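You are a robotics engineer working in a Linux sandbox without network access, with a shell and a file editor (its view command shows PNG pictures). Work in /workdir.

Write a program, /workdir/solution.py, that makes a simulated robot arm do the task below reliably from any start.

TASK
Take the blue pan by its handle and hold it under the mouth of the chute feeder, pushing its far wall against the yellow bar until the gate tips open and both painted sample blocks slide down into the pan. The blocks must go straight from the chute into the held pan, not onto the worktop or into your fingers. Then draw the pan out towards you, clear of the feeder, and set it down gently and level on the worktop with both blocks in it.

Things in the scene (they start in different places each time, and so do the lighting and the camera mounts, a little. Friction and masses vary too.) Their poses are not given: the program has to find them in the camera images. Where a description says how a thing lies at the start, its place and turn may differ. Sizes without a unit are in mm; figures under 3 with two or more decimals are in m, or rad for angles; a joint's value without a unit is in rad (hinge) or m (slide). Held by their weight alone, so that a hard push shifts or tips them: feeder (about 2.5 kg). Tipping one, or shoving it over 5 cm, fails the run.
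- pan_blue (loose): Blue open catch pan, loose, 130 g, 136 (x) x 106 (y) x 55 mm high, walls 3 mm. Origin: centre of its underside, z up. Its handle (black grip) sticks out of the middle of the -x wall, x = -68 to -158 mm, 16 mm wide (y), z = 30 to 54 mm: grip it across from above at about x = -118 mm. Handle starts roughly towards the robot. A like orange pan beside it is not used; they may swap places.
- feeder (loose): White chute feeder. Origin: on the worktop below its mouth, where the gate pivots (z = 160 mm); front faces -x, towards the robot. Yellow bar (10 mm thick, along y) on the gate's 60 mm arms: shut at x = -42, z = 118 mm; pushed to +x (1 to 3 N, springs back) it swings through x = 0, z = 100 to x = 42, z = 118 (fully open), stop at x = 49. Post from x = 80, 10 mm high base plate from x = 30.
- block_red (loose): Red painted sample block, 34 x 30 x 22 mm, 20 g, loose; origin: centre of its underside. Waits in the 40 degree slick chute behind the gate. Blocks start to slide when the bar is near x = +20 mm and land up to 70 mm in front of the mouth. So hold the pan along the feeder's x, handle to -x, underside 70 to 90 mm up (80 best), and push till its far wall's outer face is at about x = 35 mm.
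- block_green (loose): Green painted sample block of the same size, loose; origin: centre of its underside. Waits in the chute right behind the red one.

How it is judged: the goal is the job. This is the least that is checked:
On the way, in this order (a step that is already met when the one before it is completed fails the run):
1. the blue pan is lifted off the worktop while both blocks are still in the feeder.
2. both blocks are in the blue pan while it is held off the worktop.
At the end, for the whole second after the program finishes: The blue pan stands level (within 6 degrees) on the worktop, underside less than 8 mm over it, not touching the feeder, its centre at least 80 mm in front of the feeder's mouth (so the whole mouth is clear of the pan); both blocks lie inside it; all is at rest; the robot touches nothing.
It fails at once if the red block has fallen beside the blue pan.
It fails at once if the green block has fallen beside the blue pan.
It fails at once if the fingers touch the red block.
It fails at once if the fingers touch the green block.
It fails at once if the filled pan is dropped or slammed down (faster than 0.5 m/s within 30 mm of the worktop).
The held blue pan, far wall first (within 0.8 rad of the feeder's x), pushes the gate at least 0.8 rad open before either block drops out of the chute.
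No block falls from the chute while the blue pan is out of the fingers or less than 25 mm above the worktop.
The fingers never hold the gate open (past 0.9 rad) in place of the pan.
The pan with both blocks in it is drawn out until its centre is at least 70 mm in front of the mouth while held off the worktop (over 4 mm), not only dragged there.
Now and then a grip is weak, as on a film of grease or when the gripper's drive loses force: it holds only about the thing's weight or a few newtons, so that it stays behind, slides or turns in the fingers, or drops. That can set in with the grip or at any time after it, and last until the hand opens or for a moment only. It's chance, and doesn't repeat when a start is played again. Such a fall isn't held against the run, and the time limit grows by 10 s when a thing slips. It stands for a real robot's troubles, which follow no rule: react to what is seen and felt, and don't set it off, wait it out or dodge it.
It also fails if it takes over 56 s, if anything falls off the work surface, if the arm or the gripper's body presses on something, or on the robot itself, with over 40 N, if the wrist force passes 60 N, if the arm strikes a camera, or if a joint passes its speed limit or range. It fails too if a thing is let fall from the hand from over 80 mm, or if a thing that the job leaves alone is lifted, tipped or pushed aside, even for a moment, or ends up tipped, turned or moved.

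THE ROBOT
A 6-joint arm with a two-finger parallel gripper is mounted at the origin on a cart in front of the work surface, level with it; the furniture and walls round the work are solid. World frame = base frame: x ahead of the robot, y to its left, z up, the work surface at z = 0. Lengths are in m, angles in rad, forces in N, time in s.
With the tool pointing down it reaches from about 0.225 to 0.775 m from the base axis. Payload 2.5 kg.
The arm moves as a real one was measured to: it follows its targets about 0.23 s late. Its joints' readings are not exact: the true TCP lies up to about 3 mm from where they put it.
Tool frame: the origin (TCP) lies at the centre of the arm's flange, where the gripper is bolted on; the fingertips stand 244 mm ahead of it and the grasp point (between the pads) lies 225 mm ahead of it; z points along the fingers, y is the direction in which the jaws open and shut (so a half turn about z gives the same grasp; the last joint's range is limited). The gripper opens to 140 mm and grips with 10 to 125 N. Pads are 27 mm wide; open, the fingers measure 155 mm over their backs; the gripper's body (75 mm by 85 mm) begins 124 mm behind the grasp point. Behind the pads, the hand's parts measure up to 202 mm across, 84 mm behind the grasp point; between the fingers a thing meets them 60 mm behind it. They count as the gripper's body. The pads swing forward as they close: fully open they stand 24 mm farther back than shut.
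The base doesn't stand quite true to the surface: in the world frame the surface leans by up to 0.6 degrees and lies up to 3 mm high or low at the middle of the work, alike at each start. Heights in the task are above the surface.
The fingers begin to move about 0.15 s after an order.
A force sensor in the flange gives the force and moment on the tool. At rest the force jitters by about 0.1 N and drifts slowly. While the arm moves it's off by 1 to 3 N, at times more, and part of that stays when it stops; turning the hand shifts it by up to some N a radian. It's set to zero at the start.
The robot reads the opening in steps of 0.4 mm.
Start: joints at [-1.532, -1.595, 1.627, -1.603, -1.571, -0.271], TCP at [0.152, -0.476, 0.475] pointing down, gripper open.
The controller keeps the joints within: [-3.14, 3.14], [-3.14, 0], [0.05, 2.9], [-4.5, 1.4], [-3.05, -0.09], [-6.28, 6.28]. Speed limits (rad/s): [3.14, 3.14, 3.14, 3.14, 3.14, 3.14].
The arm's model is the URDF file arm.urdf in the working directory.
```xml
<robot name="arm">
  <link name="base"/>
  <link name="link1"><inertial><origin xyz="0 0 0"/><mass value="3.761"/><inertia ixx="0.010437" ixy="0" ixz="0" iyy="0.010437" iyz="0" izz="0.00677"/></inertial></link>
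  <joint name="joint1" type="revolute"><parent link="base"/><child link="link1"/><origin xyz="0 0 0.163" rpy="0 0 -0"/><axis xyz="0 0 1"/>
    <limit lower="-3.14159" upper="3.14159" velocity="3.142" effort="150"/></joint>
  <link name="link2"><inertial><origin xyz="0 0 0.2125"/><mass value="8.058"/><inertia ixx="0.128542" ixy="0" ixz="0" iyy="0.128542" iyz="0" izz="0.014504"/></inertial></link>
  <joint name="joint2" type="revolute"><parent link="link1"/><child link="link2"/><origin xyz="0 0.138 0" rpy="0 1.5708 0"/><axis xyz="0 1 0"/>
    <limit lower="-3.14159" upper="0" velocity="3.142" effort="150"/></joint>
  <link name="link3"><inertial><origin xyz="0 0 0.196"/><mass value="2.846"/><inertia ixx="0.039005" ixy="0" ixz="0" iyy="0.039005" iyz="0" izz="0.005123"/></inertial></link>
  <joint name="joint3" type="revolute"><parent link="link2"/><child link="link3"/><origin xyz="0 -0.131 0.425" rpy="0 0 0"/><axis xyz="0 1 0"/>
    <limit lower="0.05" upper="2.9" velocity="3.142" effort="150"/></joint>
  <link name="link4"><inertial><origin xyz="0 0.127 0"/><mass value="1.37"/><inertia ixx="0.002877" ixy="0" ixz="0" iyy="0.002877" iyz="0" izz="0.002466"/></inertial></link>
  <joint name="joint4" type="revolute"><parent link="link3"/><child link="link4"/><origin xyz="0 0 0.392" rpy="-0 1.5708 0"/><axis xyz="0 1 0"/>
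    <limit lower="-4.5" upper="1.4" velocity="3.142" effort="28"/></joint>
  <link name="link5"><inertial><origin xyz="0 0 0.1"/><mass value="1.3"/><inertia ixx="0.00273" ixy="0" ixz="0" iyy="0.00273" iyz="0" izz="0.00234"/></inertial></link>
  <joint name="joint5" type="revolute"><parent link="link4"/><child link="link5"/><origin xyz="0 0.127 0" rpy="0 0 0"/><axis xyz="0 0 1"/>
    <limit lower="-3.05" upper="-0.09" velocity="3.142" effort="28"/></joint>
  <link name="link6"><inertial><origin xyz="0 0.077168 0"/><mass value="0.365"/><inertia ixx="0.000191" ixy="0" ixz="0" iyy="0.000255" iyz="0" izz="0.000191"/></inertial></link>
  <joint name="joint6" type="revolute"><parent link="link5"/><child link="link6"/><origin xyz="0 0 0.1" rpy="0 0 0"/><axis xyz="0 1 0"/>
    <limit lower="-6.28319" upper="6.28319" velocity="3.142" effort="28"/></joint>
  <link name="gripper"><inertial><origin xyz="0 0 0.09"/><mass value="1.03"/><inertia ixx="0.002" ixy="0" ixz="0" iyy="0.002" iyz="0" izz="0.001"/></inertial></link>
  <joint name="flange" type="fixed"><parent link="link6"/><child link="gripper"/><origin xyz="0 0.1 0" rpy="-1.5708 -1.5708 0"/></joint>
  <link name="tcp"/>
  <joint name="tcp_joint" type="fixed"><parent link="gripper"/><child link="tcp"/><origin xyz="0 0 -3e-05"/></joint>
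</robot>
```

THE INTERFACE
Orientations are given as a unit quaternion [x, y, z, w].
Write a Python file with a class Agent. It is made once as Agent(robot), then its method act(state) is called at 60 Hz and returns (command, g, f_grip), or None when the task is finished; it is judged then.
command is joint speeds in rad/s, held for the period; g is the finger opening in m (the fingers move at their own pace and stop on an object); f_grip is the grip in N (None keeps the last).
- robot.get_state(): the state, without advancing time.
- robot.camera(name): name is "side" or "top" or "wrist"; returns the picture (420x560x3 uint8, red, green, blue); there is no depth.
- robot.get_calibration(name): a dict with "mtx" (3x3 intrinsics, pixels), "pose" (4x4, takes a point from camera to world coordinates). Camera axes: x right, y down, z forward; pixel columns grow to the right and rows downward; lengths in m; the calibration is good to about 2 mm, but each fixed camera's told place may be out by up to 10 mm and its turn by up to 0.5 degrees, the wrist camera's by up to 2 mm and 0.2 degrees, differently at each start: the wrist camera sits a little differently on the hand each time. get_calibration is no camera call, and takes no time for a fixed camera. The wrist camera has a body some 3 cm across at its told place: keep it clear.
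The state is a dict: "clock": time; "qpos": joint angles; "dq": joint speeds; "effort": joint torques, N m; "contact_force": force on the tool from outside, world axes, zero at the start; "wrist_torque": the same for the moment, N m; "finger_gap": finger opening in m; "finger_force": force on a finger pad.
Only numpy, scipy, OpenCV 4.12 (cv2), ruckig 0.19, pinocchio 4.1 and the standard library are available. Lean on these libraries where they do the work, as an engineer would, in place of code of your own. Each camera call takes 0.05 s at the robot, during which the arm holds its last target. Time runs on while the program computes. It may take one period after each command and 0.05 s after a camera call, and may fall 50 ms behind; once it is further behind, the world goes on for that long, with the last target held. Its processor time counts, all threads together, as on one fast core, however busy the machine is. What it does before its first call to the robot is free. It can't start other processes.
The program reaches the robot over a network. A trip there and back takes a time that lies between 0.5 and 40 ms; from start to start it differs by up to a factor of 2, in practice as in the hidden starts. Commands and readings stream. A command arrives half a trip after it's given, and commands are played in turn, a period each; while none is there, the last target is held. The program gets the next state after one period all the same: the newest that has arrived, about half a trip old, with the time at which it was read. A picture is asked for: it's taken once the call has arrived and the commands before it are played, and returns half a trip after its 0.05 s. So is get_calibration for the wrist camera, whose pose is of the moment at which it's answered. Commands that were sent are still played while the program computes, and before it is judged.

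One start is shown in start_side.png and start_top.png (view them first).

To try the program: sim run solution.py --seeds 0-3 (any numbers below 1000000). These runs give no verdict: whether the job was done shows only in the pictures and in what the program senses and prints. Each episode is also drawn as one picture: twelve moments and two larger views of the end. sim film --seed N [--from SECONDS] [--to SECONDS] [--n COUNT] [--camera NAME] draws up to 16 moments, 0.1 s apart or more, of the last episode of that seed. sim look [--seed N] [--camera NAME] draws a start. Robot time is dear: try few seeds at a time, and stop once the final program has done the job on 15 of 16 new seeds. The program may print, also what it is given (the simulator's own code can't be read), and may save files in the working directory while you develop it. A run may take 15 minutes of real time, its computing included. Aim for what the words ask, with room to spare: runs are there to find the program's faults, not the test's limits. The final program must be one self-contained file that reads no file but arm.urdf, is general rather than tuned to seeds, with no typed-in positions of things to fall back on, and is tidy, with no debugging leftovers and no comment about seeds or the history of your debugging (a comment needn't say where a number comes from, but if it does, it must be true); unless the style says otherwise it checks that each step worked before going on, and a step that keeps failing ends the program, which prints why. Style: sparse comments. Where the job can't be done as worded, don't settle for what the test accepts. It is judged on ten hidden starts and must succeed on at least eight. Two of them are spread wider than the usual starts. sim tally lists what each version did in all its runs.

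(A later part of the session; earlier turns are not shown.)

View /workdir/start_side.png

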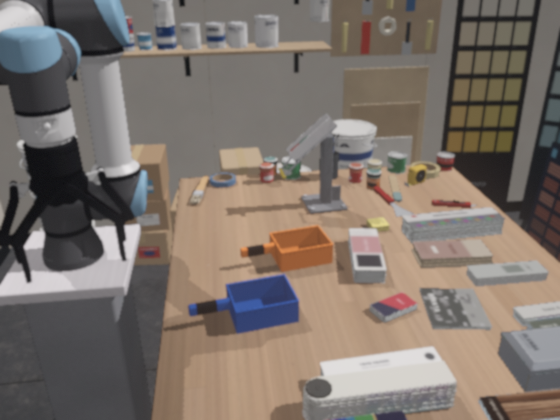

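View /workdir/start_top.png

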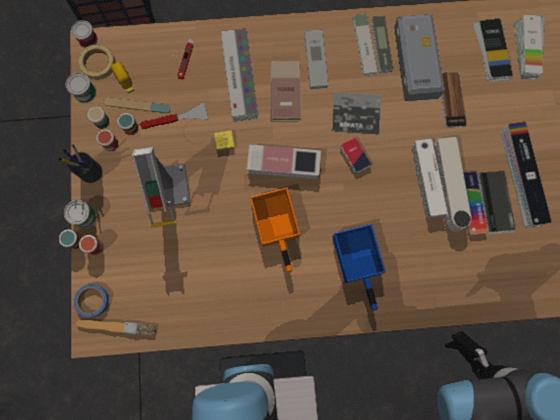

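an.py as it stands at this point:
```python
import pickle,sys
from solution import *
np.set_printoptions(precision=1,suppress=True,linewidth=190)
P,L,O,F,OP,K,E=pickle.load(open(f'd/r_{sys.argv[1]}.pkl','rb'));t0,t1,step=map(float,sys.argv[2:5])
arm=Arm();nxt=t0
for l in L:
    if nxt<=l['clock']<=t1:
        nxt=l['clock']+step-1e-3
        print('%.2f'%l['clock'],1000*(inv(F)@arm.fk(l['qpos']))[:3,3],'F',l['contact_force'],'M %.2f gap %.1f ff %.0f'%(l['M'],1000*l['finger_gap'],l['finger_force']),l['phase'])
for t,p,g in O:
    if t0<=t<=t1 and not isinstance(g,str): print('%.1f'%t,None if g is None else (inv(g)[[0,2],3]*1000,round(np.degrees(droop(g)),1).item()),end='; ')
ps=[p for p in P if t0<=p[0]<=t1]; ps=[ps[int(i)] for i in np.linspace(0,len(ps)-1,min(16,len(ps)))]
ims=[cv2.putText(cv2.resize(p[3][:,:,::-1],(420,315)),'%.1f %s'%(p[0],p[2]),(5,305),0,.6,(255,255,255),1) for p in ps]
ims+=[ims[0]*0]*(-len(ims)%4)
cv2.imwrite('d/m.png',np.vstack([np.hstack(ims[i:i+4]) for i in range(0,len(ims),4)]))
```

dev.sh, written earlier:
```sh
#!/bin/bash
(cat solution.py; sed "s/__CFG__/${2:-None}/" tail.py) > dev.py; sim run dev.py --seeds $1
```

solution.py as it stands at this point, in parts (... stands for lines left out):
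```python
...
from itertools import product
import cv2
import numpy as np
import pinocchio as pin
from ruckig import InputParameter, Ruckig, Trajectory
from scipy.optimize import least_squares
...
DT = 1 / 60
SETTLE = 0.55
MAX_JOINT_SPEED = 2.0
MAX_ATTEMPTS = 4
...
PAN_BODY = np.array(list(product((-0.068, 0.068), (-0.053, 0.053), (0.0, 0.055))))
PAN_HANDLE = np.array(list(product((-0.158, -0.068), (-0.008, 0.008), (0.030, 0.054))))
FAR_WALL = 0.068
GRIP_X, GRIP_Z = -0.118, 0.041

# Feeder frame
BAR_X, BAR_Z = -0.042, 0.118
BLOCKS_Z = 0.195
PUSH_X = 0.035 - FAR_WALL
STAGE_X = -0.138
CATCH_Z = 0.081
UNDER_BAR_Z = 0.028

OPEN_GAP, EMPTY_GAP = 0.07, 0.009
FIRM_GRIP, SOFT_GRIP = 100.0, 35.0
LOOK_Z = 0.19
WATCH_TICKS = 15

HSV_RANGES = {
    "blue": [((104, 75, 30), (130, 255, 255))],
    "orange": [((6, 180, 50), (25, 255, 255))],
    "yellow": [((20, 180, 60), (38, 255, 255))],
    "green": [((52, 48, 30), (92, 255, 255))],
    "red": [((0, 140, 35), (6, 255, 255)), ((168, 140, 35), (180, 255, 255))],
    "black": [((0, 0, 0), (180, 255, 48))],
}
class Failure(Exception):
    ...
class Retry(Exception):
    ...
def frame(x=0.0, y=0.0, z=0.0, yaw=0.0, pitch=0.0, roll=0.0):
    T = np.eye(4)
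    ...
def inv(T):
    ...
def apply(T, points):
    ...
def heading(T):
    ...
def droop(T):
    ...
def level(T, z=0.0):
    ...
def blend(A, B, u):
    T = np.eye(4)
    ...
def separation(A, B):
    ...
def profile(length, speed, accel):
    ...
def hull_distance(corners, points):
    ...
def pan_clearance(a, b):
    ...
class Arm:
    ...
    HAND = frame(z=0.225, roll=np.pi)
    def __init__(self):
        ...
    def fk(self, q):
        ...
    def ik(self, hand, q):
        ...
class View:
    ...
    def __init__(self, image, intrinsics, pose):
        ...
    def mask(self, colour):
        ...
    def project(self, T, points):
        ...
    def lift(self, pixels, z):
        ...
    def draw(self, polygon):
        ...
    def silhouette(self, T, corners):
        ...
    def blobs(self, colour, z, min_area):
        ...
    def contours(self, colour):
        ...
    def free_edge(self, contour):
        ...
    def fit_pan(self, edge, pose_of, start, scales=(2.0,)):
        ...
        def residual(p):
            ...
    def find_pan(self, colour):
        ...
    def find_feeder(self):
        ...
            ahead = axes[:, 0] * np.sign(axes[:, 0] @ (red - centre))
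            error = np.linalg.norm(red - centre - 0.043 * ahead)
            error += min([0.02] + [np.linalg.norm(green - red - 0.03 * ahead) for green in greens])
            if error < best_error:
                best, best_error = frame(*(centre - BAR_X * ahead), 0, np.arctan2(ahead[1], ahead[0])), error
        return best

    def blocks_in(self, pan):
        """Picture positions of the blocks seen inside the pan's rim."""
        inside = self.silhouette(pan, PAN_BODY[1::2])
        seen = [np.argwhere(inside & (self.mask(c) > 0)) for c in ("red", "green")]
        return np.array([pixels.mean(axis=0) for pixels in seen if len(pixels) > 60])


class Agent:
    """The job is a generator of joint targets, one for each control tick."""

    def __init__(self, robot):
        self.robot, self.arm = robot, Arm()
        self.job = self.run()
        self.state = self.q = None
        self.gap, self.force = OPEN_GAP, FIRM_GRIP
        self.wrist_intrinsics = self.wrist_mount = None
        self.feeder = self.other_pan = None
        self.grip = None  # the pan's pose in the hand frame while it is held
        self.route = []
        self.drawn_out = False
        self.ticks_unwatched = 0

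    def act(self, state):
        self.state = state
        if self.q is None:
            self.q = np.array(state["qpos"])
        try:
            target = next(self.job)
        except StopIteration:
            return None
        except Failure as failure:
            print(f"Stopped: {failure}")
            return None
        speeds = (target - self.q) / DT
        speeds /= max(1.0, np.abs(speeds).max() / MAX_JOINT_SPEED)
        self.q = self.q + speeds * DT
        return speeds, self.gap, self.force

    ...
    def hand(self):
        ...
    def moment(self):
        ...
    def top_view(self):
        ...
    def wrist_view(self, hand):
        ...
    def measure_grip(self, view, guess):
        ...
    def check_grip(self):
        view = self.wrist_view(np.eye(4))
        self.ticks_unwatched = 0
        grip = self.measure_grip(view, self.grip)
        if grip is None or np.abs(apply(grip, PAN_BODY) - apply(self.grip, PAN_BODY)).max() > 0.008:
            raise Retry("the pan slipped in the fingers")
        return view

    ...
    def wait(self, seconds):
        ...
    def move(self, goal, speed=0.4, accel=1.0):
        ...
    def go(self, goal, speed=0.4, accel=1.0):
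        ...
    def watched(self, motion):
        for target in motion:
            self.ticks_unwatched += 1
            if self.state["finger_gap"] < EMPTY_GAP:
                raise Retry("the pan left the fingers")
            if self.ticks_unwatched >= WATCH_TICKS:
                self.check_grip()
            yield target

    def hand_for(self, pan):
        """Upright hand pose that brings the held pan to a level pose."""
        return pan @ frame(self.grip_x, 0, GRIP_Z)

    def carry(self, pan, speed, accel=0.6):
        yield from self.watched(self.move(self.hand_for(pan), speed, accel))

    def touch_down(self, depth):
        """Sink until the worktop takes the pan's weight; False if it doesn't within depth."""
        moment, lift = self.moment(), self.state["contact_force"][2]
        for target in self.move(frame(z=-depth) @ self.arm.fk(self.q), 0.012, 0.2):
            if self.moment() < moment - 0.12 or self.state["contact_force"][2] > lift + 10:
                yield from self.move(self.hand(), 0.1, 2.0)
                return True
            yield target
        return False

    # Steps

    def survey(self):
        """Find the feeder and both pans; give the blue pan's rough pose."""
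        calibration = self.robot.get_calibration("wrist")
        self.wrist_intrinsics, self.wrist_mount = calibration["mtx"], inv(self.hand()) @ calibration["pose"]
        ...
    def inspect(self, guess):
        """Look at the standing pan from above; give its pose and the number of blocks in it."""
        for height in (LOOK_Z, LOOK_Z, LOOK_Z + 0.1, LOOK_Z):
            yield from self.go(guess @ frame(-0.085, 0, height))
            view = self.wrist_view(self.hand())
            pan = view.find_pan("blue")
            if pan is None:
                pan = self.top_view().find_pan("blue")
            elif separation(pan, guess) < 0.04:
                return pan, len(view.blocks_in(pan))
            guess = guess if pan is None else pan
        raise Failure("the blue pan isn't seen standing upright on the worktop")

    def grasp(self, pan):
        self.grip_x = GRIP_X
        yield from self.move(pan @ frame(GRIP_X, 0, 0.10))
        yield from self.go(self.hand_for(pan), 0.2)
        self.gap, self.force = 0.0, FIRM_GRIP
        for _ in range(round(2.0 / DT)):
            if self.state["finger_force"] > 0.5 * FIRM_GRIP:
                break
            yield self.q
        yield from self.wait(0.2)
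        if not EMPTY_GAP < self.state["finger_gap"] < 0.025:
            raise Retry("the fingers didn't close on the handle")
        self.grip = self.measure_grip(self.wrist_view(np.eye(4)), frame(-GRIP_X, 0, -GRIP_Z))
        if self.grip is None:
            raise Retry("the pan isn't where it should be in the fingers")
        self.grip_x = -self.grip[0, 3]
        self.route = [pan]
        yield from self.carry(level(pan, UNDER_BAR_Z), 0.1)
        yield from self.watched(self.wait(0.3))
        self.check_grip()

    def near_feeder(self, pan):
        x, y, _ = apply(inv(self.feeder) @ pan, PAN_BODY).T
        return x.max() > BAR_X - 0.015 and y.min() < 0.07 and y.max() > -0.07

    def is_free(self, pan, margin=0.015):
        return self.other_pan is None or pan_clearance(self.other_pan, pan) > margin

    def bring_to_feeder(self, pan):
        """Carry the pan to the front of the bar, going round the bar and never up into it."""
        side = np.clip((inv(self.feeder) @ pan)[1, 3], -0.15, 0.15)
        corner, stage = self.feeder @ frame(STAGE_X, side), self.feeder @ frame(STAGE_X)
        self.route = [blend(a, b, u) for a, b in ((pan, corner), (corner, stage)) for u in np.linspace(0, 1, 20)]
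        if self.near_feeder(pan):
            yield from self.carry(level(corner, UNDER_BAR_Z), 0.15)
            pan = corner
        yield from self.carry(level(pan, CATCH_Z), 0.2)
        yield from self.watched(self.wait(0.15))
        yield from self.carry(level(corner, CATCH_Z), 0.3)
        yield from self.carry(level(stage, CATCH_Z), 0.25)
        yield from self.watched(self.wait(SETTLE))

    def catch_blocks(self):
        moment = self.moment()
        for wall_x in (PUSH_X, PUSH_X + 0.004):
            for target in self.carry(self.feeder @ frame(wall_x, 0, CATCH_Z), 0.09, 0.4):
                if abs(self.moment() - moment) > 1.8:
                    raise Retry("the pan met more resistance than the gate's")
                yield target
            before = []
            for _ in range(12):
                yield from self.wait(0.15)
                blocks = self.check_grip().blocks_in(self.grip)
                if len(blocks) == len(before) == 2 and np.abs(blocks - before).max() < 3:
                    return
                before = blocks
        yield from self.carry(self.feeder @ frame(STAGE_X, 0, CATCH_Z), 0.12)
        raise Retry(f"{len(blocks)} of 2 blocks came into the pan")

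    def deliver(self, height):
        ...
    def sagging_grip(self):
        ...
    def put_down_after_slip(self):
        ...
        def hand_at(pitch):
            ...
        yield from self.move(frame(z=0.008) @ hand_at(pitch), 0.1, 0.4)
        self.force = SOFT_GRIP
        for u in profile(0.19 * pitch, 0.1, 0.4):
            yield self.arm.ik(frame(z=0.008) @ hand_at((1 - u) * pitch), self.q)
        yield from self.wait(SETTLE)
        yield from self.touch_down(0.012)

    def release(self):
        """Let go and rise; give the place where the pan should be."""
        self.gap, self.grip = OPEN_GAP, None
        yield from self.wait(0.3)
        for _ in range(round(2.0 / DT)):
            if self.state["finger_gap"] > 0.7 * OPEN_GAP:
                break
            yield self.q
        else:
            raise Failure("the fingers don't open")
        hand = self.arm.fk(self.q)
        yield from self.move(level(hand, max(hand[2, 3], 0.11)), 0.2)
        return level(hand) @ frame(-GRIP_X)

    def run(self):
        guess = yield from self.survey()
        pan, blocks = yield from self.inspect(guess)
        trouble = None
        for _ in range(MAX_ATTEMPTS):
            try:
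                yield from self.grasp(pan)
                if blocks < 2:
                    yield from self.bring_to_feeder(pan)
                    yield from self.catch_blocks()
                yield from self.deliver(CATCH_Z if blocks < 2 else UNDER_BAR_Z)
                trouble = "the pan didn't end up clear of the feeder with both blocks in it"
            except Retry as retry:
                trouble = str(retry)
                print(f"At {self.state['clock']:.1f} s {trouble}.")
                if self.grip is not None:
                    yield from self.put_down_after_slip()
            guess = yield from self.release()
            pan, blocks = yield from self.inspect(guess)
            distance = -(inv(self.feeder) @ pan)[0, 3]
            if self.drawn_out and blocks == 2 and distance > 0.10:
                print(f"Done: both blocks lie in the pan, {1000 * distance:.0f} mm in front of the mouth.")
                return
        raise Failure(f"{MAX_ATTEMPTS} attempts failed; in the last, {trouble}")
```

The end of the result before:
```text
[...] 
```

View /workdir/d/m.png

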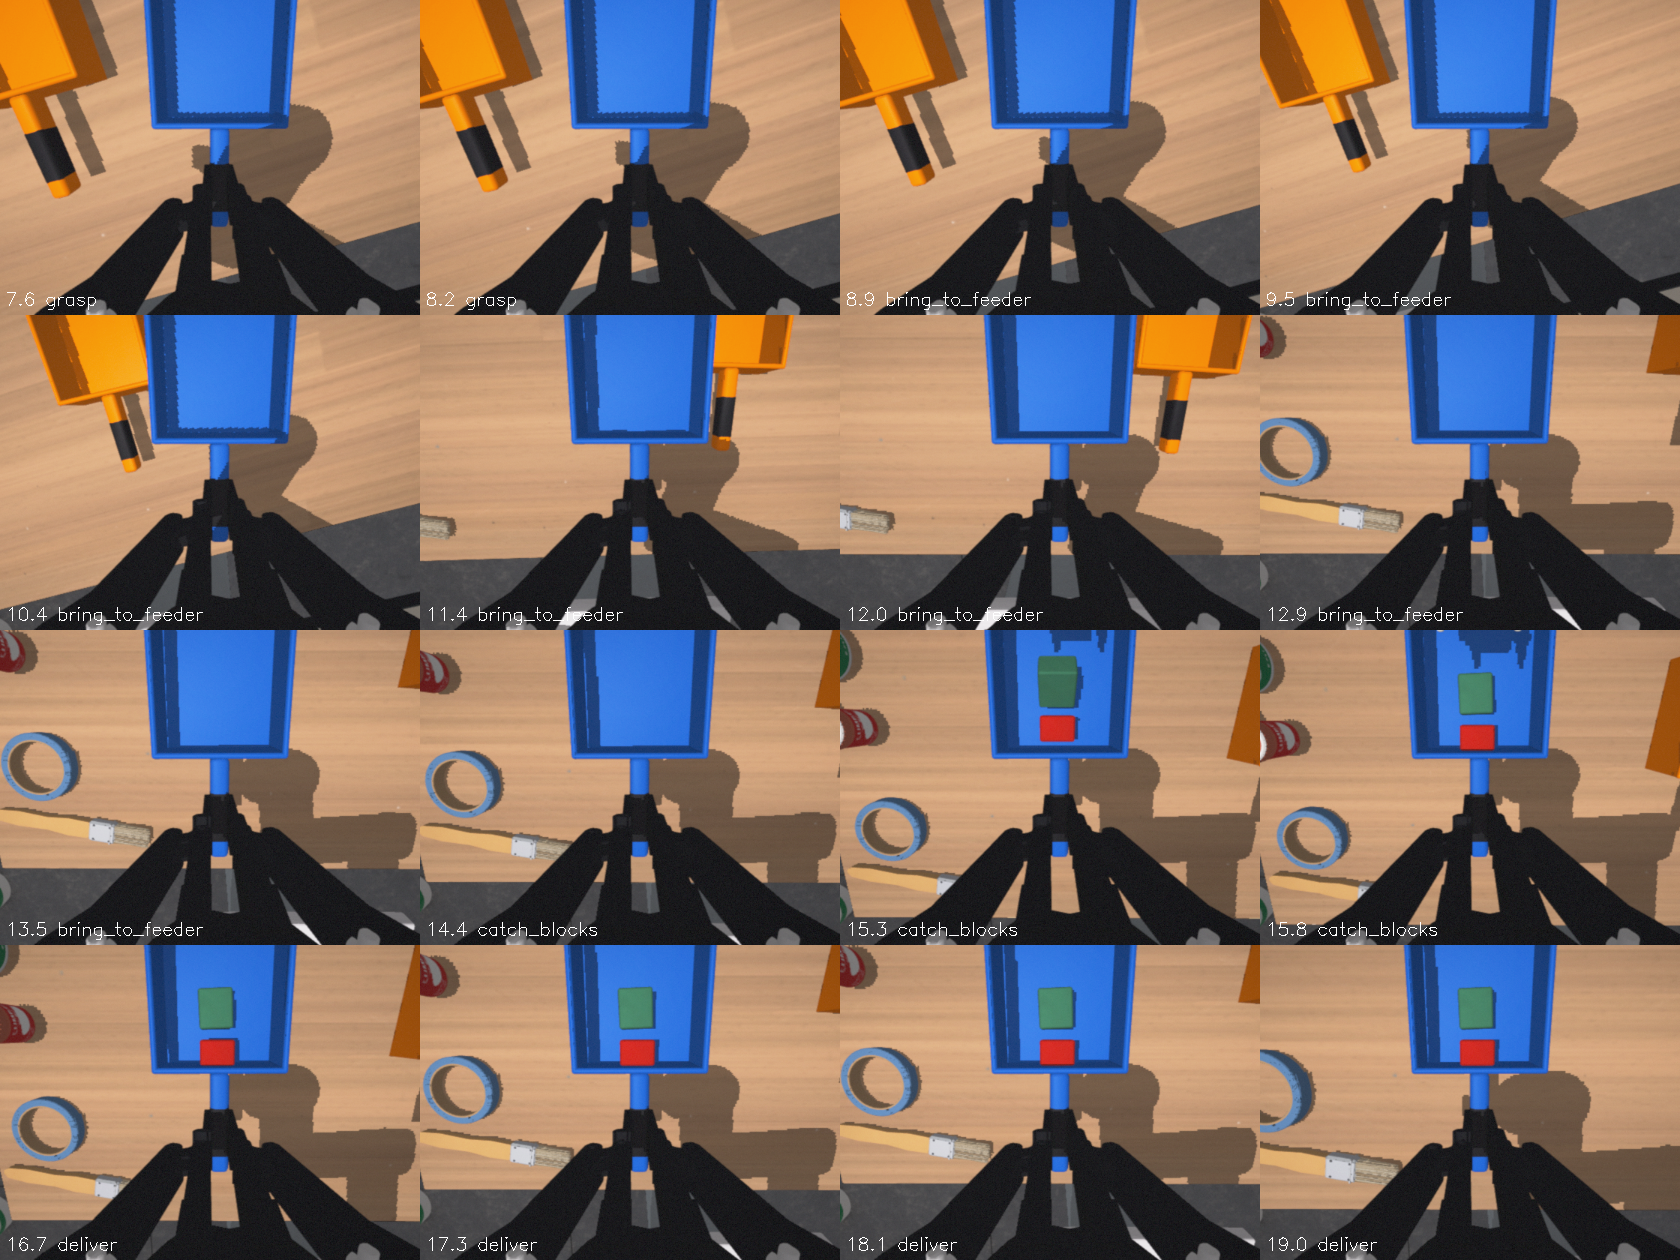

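```bash
cd /workdir; python - <<'E'
s=open('solution.py').read()
s=s.replace("PUSH_X = 0.035 - FAR_WALL","PUSH_X = 0.032 - FAR_WALL").replace("CATCH_Z = 0.081","CATCH_Z = 0.080")
s=s.replace("max() > 0.008:","max() > 0.012:")
s=s.replace('''        moment, lift = self.moment(), self.state["contact_force"][2]
        for target in self.move(frame(z=-depth) @ self.arm.fk(self.q), 0.012, 0.2):
            if self.moment() < moment - 0.12 or self.state["contact_force"][2] > lift + 10:
                yield from self.move(self.hand(), 0.1, 2.0)
''','''        moment, lift = self.moment(), self.state["contact_force"][2]
        for target in self.move(frame(z=-depth) @ self.arm.fk(self.q), 0.009, 0.2):
            if abs(self.moment() - moment) > 0.15 or self.state["contact_force"][2] > lift + 3:
                self.snap_to(self.hand())
''').replace("                self.snap_to(self.hand())\n","                yield np.array(self.state[\"qpos\"])\n")
s=s.replace('''                if abs(self.moment() - moment) > 1.8:
                    raise Retry("the pan met more resistance than the gate's")
''','''                if abs(self.moment() - moment) > 2.3:
                    yield from self.move(self.hand(), 0.2, 3.0)
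                    break
''')
open('solution.py','w').write(s)
E
./dev.sh 2 "dict(phase='bring_to_feeder',t=3.2,dur=0.4,gap=0.0158)"
```

```text
seed 2: ran (45.79 s, 0.23 s of it while the program computed)
  peaks (forces smoothed over 0.04 s; joint_speed as a share of its limit): {'wrist_N': 22.79, 'joint_speed': 0.42}
  printed:
    At 8.2 s the pan slipped in the fingers.
    At 20.5 s the pan slipped in the fingers.
    Done: both blocks lie in the pan, 138 mm in front of the mouth.
    key 649_176 worst 82.8 mm survey@0.0 inspect@2.8 grasp@5.0 put_dow@8.2 release@11.0 inspect@11.9 grasp@13.2 bring_t@16.9 put_dow@20.5 release@24.7 inspect@25.7 grasp@27.0 bring_t@30.6 catch_b@34.3 deliver@36.5 release@42.0 inspect@43.0
seed 2 drawn, picture: /workdir/pics/film_17_2.png
1 run
```

```bash
cd /workdir; python an.py 649_176 7 12 0.15; cp d/m.png d/m1.png; python an.py 649_176 19.8 28 0.15
```

View /workdir/pics/film_17_2.png

```text
7.01 [-222.9 -440.8   41.2] F [-0.2  2.1  0.5] M 0.00 gap 69.8 ff 0 grasp/go/wait
7.16 [-222.9 -440.7   41.1] F [-0.7  2.   0.4] M -0.00 gap 69.8 ff 0 grasp
7.31 [-222.9 -440.8   41.1] F [-0.5  2.2  0.6] M -0.01 gap 39.5 ff 0 grasp
7.46 [-222.7 -440.9   41.2] F [-0.7  2.9  3.7] M -0.14 gap 12.4 ff 98 grasp/wait
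7.61 [-222.7 -440.9   41.3] F [-0.9  2.7  1.9] M -0.01 gap 12.4 ff 98 grasp/wait
7.76 [-222.9 -440.8   41.1] F [-0.5  1.6  0.2] M -0.07 gap 15.6 ff 15 grasp/carry/watched
7.91 [-223.  -440.7   41.7] F [-0.7  1.6 -1.1] M -0.03 gap 15.6 ff 13 grasp/carry/watched
8.07 [-223.2 -440.7   46.3] F [-0.7  2.8 -0.4] M -0.04 gap 15.6 ff 13 grasp/carry/watched
8.22 [-223.6 -440.8   54.7] F [-0.7  1.8 -1.7] M 0.14 gap 12.0 ff 104 put_down_after_slip/wait
8.37 [-223.9 -440.9   63.2] F [-0.8  2.1 -0.9] M 0.08 gap 12.0 ff 103 put_down_after_slip/wait
8.52 [-224.1 -440.9   66.7] F [-0.3  1.6 -1.4] M 0.09 gap 12.0 ff 103 put_down_after_slip/wait
8.67 [-224.2 -440.8   67.9] F [-0.4  1.7 -1.4] M 0.09 gap 12.0 ff 103 put_down_after_slip/wait
8.82 [-224.2 -440.8   68.1] F [-0.1  1.5 -1.7] M 0.10 gap 12.0 ff 103 put_down_after_slip/move
8.97 [-224.2 -440.8   68.2] F [-0.2  1.7 -1.8] M 0.09 gap 12.0 ff 103 put_down_after_slip/move
9.12 [-224.3 -440.8   68.2] F [-0.2  1.9 -1.2] M 0.09 gap 12.0 ff 103 put_down_after_slip/move
9.27 [-224.3 -440.8   67.5] F [-0.2  1.7 -1.5] M 0.09 gap 12.0 ff 103 put_down_after_slip/move
9.42 [-224.3 -440.8   64.1] F [-0.9  1.9 -0.9] M 0.09 gap 12.0 ff 103 put_down_after_slip/move
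9.57 [-224.3 -440.7   60.3] F [-0.5  1.8 -0.8] M 0.09 gap 12.0 ff 103 put_down_after_slip
9.72 [-224.4 -440.8   58.3] F [ 0.1  2.  -0.1] M 0.08 gap 12.0 ff 103 put_down_after_slip
9.87 [-225.1 -440.9   54.9] F [-0.5  2.2 -1.1] M 0.09 gap 12.0 ff 103 put_down_after_slip
10.02 [-225.8 -441.1   51.4] F [-1.8  2.6  3.6] M -0.34 gap 12.0 ff 104 put_down_after_slip/wait
10.17 [-226.  -441.3   49.9] F [-1.8  2.6  5.2] M -0.54 gap 12.0 ff 104 put_down_after_slip/wait
10.32 [-226.  -441.3   49.4] F [-2.1  2.7  5.5] M -0.53 gap 12.0 ff 104 put_down_after_slip/wait
10.47 [-226.1 -441.3   49.3] F [-2.1  2.5  5.9] M -0.62 gap 12.0 ff 104 put_down_after_slip/wait
10.62 [-226.1 -441.3   49.3] F [-2.3  2.5  6. ] M -0.60 gap 12.0 ff 104 put_down_after_slip/touch_down
10.77 [-226.  -441.4   49. ] F [-2.1  2.4  6.5] M -0.61 gap 12.0 ff 104 put_down_after_slip/touch_down
10.92 [-226.  -441.4   48.1] F [-2.6  2.   7.8] M -0.76 gap 12.0 ff 104 put_down_after_slip/touch_down
11.07 [-225.8 -441.6   47.5] F [-3.1  2.1  8.6] M -0.79 gap 12.0 ff 104 release/wait
11.22 [-226.1 -441.4   47.6] F [-0.5  2.2  0.3] M 0.01 gap 34.3 ff 0 release/wait
11.37 [-226.  -441.4   47.8] F [-0.3  1.7  0.5] M -0.00 gap 69.0 ff 0 release/move
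11.52 [-226.  -441.3   48.9] F [-0.1  1.8 -1. ] M -0.00 gap 69.8 ff 0 release/move
11.67 [-226.  -441.4   58.6] F [-0.3  2.  -1.9] M 0.00 gap 69.8 ff 0 release/move
11.82 [-225.7 -441.7   79.3] F [-0.3  1.5  0.4] M -0.01 gap 69.8 ff 0 release/move
11.97 [-225.5 -441.9   98. ] F [-0.3  2.6  1.2] M 0.00 gap 69.8 ff 0 inspect/go/move
7.6 (array([-118.8,   38.9]), -0.7); 7.9 (array([-118.7,   39.1]), -0.6); 8.2 (array([-118.4,   40.6]), 2.9); 8.8 (array([-118.4,   40.7]), 2.9); 19.80 [-253.3 -172.6  121. ] F [-0.6  2.1 -0.9] M 0.10 gap 12.4 ff 98 bring_to_feeder/carry/watched
19.98 [-255.3 -156.9  121. ] F [-0.6  1.8 -1.5] M 0.10 gap 12.4 ff 98 bring_to_feeder/carry/watched
20.13 [-255.9 -152.   120.9] F [-0.4  1.8 -1.4] M 0.09 gap 12.4 ff 98 bring_to_feeder/carry/watched
20.28 [-256.2 -148.3  120.9] F [-0.5  1.3 -1.7] M 0.12 gap 14.4 ff 43 bring_to_feeder/carry/watched
20.43 [-256.1 -141.   120.9] F [-0.2  1.  -0.9] M 0.02 gap 16.0 ff 4 bring_to_feeder/carry/watched
20.59 [-255.9 -122.6  121. ] F [-0.2  1.9 -1.1] M 0.01 gap 16.0 ff 4 put_down_after_slip/wait
20.74 [-255.9 -105.8  121. ] F [-0.5  2.6 -0.1] M -0.03 gap 14.4 ff 42 put_down_after_slip/wait
20.89 [-256.   -99.5  121. ] F [-0.4  1.4 -0.4] M -0.07 gap 12.4 ff 98 put_down_after_slip/wait
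21.04 [-256.1  -97.5  121. ] F [-0.3  2.4 -0.2] M -0.07 gap 12.4 ff 98 put_down_after_slip/wait
21.19 [-256.1  -97.   121. ] F [-0.4  1.8 -0.4] M -0.07 gap 12.4 ff 98 put_down_after_slip/move
21.34 [-256.1  -96.9  121. ] F [-0.4  1.8 -0.4] M -0.07 gap 12.4 ff 98 put_down_after_slip/move
21.49 [-256.1  -97.   121. ] F [-0.3  1.9 -0.5] M -0.04 gap 12.4 ff 98 put_down_after_slip/move
21.64 [-256.2  -97.1  121.8] F [-0.4  1.7 -1.3] M 0.06 gap 12.4 ff 98 put_down_after_slip/move
21.79 [-256.2  -97.2  123.5] F [-0.4  1.7 -1.2] M 0.07 gap 12.4 ff 98 put_down_after_slip
21.94 [-256.4  -97.2  124. ] F [ 0.  1. -1.] M 0.05 gap 12.4 ff 98 put_down_after_slip
22.09 [-258.7  -97.2  121.1] F [0.4 1.6 0.2] M -0.01 gap 12.4 ff 98 put_down_after_slip
22.24 [-263.4  -97.3  113.9] F [-3.9  1.6 12.4] M -0.34 gap 12.4 ff 99 put_down_after_slip
22.39 [-270.2  -97.4  102.7] F [-2.6  1.3 11.7] M -0.48 gap 12.4 ff 98 put_down_after_slip
22.54 [-276.8  -97.4   89.8] F [-2.7  1.3  9.7] M -0.53 gap 12.4 ff 98 put_down_after_slip
22.69 [-282.7  -97.4   76. ] F [-2.   2.2  7.7] M -0.56 gap 12.8 ff 84 put_down_after_slip
22.84 [-287.2  -97.4   63.1] F [-2.4  2.3  6.9] M -0.60 gap 12.8 ff 84 put_down_after_slip
22.99 [-289.9  -97.3   54.6] F [-3.4  1.7  7. ] M -0.57 gap 12.8 ff 84 put_down_after_slip/wait
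23.14 [-290.8  -97.3   51.3] F [-2.7  1.6  8. ] M -0.67 gap 12.8 ff 84 put_down_after_slip/wait
23.29 [-291.2  -97.3   50.2] F [-2.7  2.   7.8] M -0.63 gap 12.8 ff 84 put_down_after_slip/wait
23.44 [-291.2  -97.3   49.9] F [-3.2  2.   8.2] M -0.62 gap 12.8 ff 84 put_down_after_slip/wait
23.59 [-291.2  -97.3   49.8] F [-2.   2.1  7.3] M -0.71 gap 12.8 ff 84 put_down_after_slip/touch_down
23.74 [-291.3  -97.3   49.5] F [-2.8  2.1  7.8] M -0.61 gap 12.8 ff 84 put_down_after_slip/touch_down
23.89 [-291.3  -97.3   48.7] F [-2.4  1.8  7.6] M -0.58 gap 12.8 ff 84 put_down_after_slip/touch_down
24.04 [-291.3  -97.3   47.5] F [-2.7  2.   7. ] M -0.61 gap 12.8 ff 84 put_down_after_slip/touch_down
24.19 [-291.3  -97.3   46.1] F [-2.   1.9  7.5] M -0.63 gap 12.8 ff 84 put_down_after_slip/touch_down
24.34 [-291.2  -97.3   44.8] F [-2.7  1.6  7.6] M -0.66 gap 12.8 ff 84 put_down_after_slip/touch_down
24.49 [-291.3  -97.4   43.5] F [-2.1  1.7  6.9] M -0.61 gap 12.8 ff 84 put_down_after_slip/touch_down
24.64 [-291.3  -97.3   42.1] F [-2.3  1.5  7.6] M -0.64 gap 12.8 ff 84 put_down_after_slip/touch_down
24.79 [-290.7  -97.4   41.8] F [-5.8  2.  18. ] M 0.34 gap 12.8 ff 85 release/wait
24.94 [-291.4  -97.3   41.5] F [-0.2  1.8  0. ] M 0.01 gap 35.1 ff 0 release/wait
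25.09 [-291.3  -97.3   41.7] F [-0.3  1.5  0.3] M 0.00 gap 69.4 ff 0 release/move
25.24 [-291.4  -97.3   42.9] F [ 0.1  1.8 -0.8] M -0.01 gap 69.8 ff 0 release/move
25.39 [-291.3  -97.3   52.6] F [-0.6  2.1 -1.5] M -0.00 gap 69.8 ff 0 release/move
25.54 [-290.8  -97.4   73.9] F [-1.2  1.7 -0.2] M -0.01 gap 69.8 ff 0 release/move
25.69 [-290.5  -97.5   94.9] F [-0.2  1.8  1.5] M -0.01 gap 69.8 ff 0 inspect/go/move
25.84 [-290.8  -97.4  105.4] F [-0.7  2.  -0.3] M 0.00 gap 69.8 ff 0 inspect/go/move
25.99 [-289.3  -97.3  113.1] F [-0.4  1.6 -1.7] M 0.04 gap 69.8 ff 0 inspect/go/move
26.14 [-282.2  -97.4  130.9] F [-1.6  2.3 -1.3] M 0.02 gap 69.8 ff 0 inspect/go/move
26.29 [-271.2  -97.5  156.9] F [-0.9  1.8 -1. ] M -0.04 gap 69.8 ff 0 inspect/go/move
26.44 [-262.9  -97.5  177.2] F [0.3 1.9 0.7] M -0.06 gap 69.8 ff 0 inspect/go/wait
26.59 [-259.6  -97.4  186.1] F [-0.6  1.6  0.1] M -0.03 gap 69.8 ff 0 inspect/go/wait
26.74 [-258.6  -97.3  188.9] F [-0.5  1.2 -0.1] M -0.02 gap 69.8 ff 0 inspect/go/wait
26.89 [-258.4  -97.3  189.7] F [-0.6  1.5  0.3] M -0.01 gap 69.8 ff 0 inspect/go/wait
27.04 [-258.3  -97.3  189.9] F [-0.7  1.6 -0.1] M -0.01 gap 69.8 ff 0 grasp/move
27.19 [-258.3  -97.3  189.7] F [-0.3  1.5 -0.1] M -0.02 gap 69.8 ff 0 grasp/move
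27.34 [-260.   -97.5  184.2] F [-0.8  2.3  0.8] M -0.05 gap 69.8 ff 0 grasp/move
27.49 [-266.2  -98.1  165. ] F [1.1 2.2 0.1] M -0.04 gap 69.8 ff 0 grasp/move
27.64 [-275.6  -98.7  136.6] F [-0.3  1.5 -0.8] M 0.01 gap 69.8 ff 0 grasp/move
27.79 [-283.5  -99.1  114.3] F [-0.1  1.6 -0.8] M 0.03 gap 69.8 ff 0 grasp/go/move
27.94 [-287.1  -99.3  104.3] F [-0.7  2.6 -0.4] M 0.02 gap 69.8 ff 0 grasp/go/move
19.9 (array([-118.2,   38.9]), 0.6); 20.2 (array([-118.4,   39.2]), 0.1); 20.5 (array([-117. ,   40.9]), 25.6); 21.1 (array([-116.3,   41.2]), 25.6);
```

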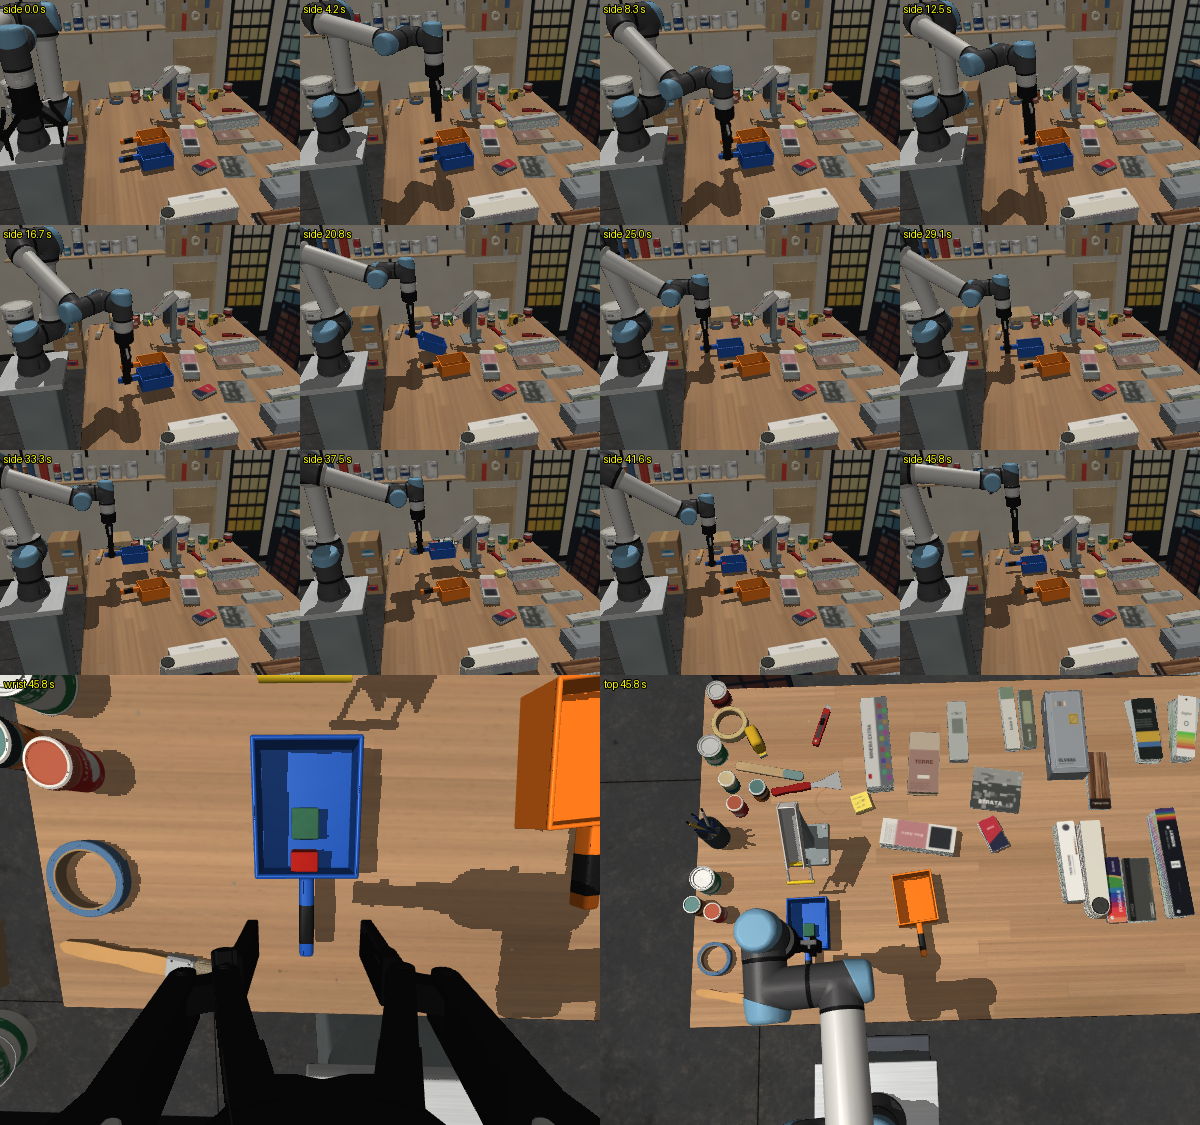

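```bash
cd /workdir; python - <<'E'
s=open('solution.py').read()
def rep(a,b):
    global s
    assert s.count(a)==1,(s.count(a),a); s=s.replace(a,b)
def between(a,b,new):
    global s
    i=s.index(a); j=s.index(b,i) if b else len(s); s=s[:i]+new+s[j:]
rep("FIRM_GRIP, SOFT_GRIP = 100.0, 35.0","GRIP_FORCE, WEAK_FORCE = 100.0, 30.0")
rep("LOOK_Z = 0.19\n","LOOK_Z = 0.19\nCLEARANCE = 0.015\n")
rep('HSV_RANGES = {','BLOCKS = {"red", "green"}\nHSV_RANGES = {')
between("    def blocks_in(","\n\nclass Agent",'''    def blocks_in(self, pan):
        """Picture position of each block that is seen inside the pan's rim, by colour."""
        inside, seen = self.silhouette(pan, PAN_BODY[1::2]), {}
        for colour in BLOCKS:
            _, _, stats, centres = cv2.connectedComponentsWithStats(self.mask(colour))
            largest = 60
            for area, (u, v) in zip(stats[1:, cv2.CC_STAT_AREA], centres[1:]):
                if area > largest and inside[int(v), int(u)]:
                    largest, seen[colour] = area, np.array([u, v])
        return seen
''')
rep("self.gap, self.force = OPEN_GAP, FIRM_GRIP","self.gap = OPEN_GAP")
rep("return speeds, self.gap, self.force","return speeds, self.gap, GRIP_FORCE")
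rep('''                raise Retry("the pan left the fingers")
''','''                raise Retry("the pan left the fingers")
            if self.state["finger_force"] < WEAK_FORCE:
                raise Retry("the grip went weak")
''')
between("    def hand_for(","    # Steps",'''    def carry(self, pan, speed, accel=0.6):
        yield from self.watched(self.move(pan @ frame(-self.grip[0, 3], 0, GRIP_Z), speed, accel))

    def touch_down(self, depth):
        """Sink until the worktop bears the pan; False if that isn't felt within depth."""
        unloaded = self.state["contact_force"][2]
        for target in self.move(frame(z=-depth) @ self.arm.fk(self.q), 0.009, 0.2):
            if self.state["contact_force"][2] > unloaded + 4.5:
                yield from self.move(self.hand(), 0.1, 2.0)
                return True
            yield target
        return False

''')
rep("give its pose and the number of blocks in it","give its pose and the blocks in it")
rep("return pan, len(view.blocks_in(pan))","return pan, set(view.blocks_in(pan))")
rep("        self.grip_x = GRIP_X\n","")
rep("self.go(self.hand_for(pan), 0.2)","self.go(pan @ frame(GRIP_X, 0, GRIP_Z), 0.2)")
rep("self.gap, self.force = 0.0, FIRM_GRIP","self.gap = 0.0")
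rep("0.5 * FIRM_GRIP","0.5 * GRIP_FORCE")
rep("        self.grip_x = -self.grip[0, 3]\n","")
between("    def is_free(","    def bring_to",'''    def room(self, pan):
        """Gap to the other pan, counted up to CLEARANCE."""
        return CLEARANCE if self.other_pan is None else min(pan_clearance(self.other_pan, pan), CLEARANCE)

''')
between("    def catch_blocks(","    def release(",'''    def catch_blocks(self, wanted):
        """Push the gate open and hold it until the wanted blocks lie still in the pan."""
        self.drawn_out = False
        unloaded = self.moment()
        for x in (PUSH_X, PUSH_X + 0.006):
            for target in self.carry(self.feeder @ frame(x, 0, CATCH_Z), 0.09, 0.4):
                if abs(self.moment() - unloaded) > 2.3:  # the gate is at its stop
                    yield from self.move(self.hand(), 0.2, 3.0)
                    break
                yield target
            before = {}
            for _ in range(9):
                yield from self.watched(self.wait(0.15))
                seen = self.check_grip().blocks_in(self.grip)
                if all(c in seen and c in before and np.abs(seen[c] - before[c]).max() < 3 for c in wanted):
                    return
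                before = seen
        yield from self.carry(self.feeder @ frame(STAGE_X, 0, CATCH_Z), 0.12)
        raise Retry("not both blocks came to rest in the pan")

    def deliver(self, height):
        """Draw the filled pan out and set it down."""
        offsets = sorted(np.linspace(-0.06, 0.06, 13), key=abs)
        place = max((self.feeder @ frame(STAGE_X, y) for y in offsets), key=self.room)
        self.route = [place]
        yield from self.carry(level(place, height), 0.12, 0.4)
        yield from self.watched(self.wait(0.3))
        self.check_grip()
        self.drawn_out = True
        yield from self.carry(level(place, 0.013), 0.1, 0.4)
        yield from self.watched(self.wait(SETTLE))
        if not (yield from self.touch_down(0.027)):
            print("The touchdown wasn't felt.")

    def slipped_grip(self):
        """The pan's pose in the hand after a slip, or None if it has left the fingers."""
        if self.state["finger_gap"] < EMPTY_GAP:
            return None
        reach = np.hypot(FAR_WALL - GRIP_X, GRIP_Z)
        resting = np.arcsin(min(self.hand()[2, 3] / reach, 1.0)) - np.arcsin(GRIP_Z / reach)
        guesses = [frame(pitch=share * resting) @ self.grip for share in (1.0, 0.5, 0.0)]
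        view = self.wrist_view(np.eye(4))
        grips = (self.measure_grip(view, guess) for guess in guesses)
        return next((g for g in grips if g is not None and abs(inv(g)[2, 3] - GRIP_Z) < 0.04), guesses[0])

    def put_down_after_slip(self):
        """Stand the pan's far edge on a free spot and lower the handle round that edge."""
        edge = frame(FAR_WALL)
        for _ in range(5):
            yield from self.wait(SETTLE)
            grip = self.slipped_grip()
            if grip is None:
                return
            hand = self.hand()
            here = level(hand @ grip @ edge) @ inv(edge)
            lowest = apply(hand @ grip, PAN_BODY)[:, 2].min()
            if self.room(here) > 0 or lowest > 0.07 or hand[2, 3] > 0.27:
                break
            yield from self.move(frame(z=0.085 - lowest) @ hand, 0.15, 0.6)  # up, off the other pan
        if self.near_feeder(here):  # stay off the base plate
            here = here @ frame(min(0.012 - apply(inv(self.feeder) @ here, PAN_BODY)[:, 0].max(), 0.0))
        spot = max([here] + sorted(self.route, key=lambda p: separation(p, here)), key=self.room)

        def hand_at(pitch):
            pose = spot @ edge @ frame(pitch=pitch) @ inv(edge) @ inv(grip)
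            return level(pose, max(pose[2, 3], 0.03) + 0.007)

        pitch = max(droop(grip), 0.0)
        yield from self.move(level(hand_at(pitch), self.hand()[2, 3]), 0.15, 0.4)
        yield from self.move(hand_at(pitch), 0.1, 0.4)
        for u in profile(0.19 * pitch, 0.1, 0.4):
            yield self.arm.ik(hand_at((1 - u) * pitch), self.q)
        yield from self.wait(SETTLE)
        yield from self.touch_down(0.014)

''')
between("    def run(",None,'''    def run(self):
        guess = yield from self.survey()
        pan, blocks = yield from self.inspect(guess)
        for _ in range(MAX_ATTEMPTS):
            try:
                yield from self.grasp(pan)
                if blocks != BLOCKS:
                    yield from self.bring_to_feeder(pan)
                    yield from self.catch_blocks(BLOCKS - blocks)
                yield from self.deliver(UNDER_BAR_Z if blocks == BLOCKS else CATCH_Z)
                trouble = "the pan didn't end up clear of the feeder with both blocks in it"
            except Retry as retry:
                trouble = str(retry)
                print(f"At {self.state['clock']:.1f} s {trouble}.")
                if self.grip is not None:
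                    yield from self.put_down_after_slip()
            guess = yield from self.release()
            pan, blocks = yield from self.inspect(guess)
            distance = -(inv(self.feeder) @ pan)[0, 3]
            if self.drawn_out and blocks == BLOCKS and distance > 0.10:
                print(f"Done: both blocks lie in the pan, {1000 * distance:.0f} mm in front of the mouth.")
                return
        raise Failure(f"{MAX_ATTEMPTS} attempts failed; in the last, {trouble}")
''')
open('solution.py','w').write(s)
E
./dev.sh 3 "dict(phase='catch_blocks',t=1.35,dur=99,gap=0.0158)"; ./dev.sh 4 "dict(phase='deliver',t=0.6,dur=0.4,gap=0.03)";  ./dev.sh 5 "dict(phase='catch_blocks',t=0.8,dur=0.4,gap=0.03)"
```

```text
seed 3: ran (32.67 s, 0.24 s of it while the program computed)
  peaks (forces smoothed over 0.04 s; joint_speed as a share of its limit): {'wrist_N': 12.01, 'joint_speed': 0.48}
  printed:
    At 14.0 s the grip went weak.
    Done: both blocks lie in the pan, 138 mm in front of the mouth.
    key 568_251 worst 2.0 mm survey@0.0 inspect@2.8 grasp@4.5 bring_t@8.2 catch_b@12.4 put_dow@14.0 release@18.3 inspect@19.3 grasp@20.6 deliver@24.2 release@28.9 inspect@29.9
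seed 3 drawn, picture: /workdir/pics/film_18_3.png
1 run
seed 4: ran (33.57 s, 0.23 s of it while the program computed)
  peaks (forces smoothed over 0.04 s; joint_speed as a share of its limit): {'wrist_N': 13.85, 'joint_speed': 0.44}
  printed:
    At 17.7 s the grip went weak.
    Done: both blocks lie in the pan, 138 mm in front of the mouth.
    key 640_202 worst 3.2 mm survey@0.0 inspect@2.8 grasp@5.3 bring_t@9.0 catch_b@14.5 deliver@16.9 put_dow@17.7 release@18.3 inspect@18.7 grasp@21.2 deliver@25.0 release@29.8 inspect@30.8
seed 4 drawn, picture: /workdir/pics/film_19_4.png
1 run
seed 5: ran (36.79 s, 0.33 s of it while the program computed)
  peaks (forces smoothed over 0.04 s; joint_speed as a share of its limit): {'wrist_N': 13.63, 'joint_speed': 0.43}
  printed:
    At 15.6 s the grip went weak.
    Done: both blocks lie in the pan, 138 mm in front of the mouth.
    key 637_186 worst 10.0 mm survey@0.0 inspect@2.8 grasp@5.3 bring_t@9.0 catch_b@14.6 put_dow@15.6 release@16.2 inspect@16.6 grasp@17.9 bring_t@21.7 catch_b@25.0 deliver@27.2 release@33.0 inspect@34.0
seed 5 drawn, picture: /workdir/pics/film_20_5.png
1 run
```

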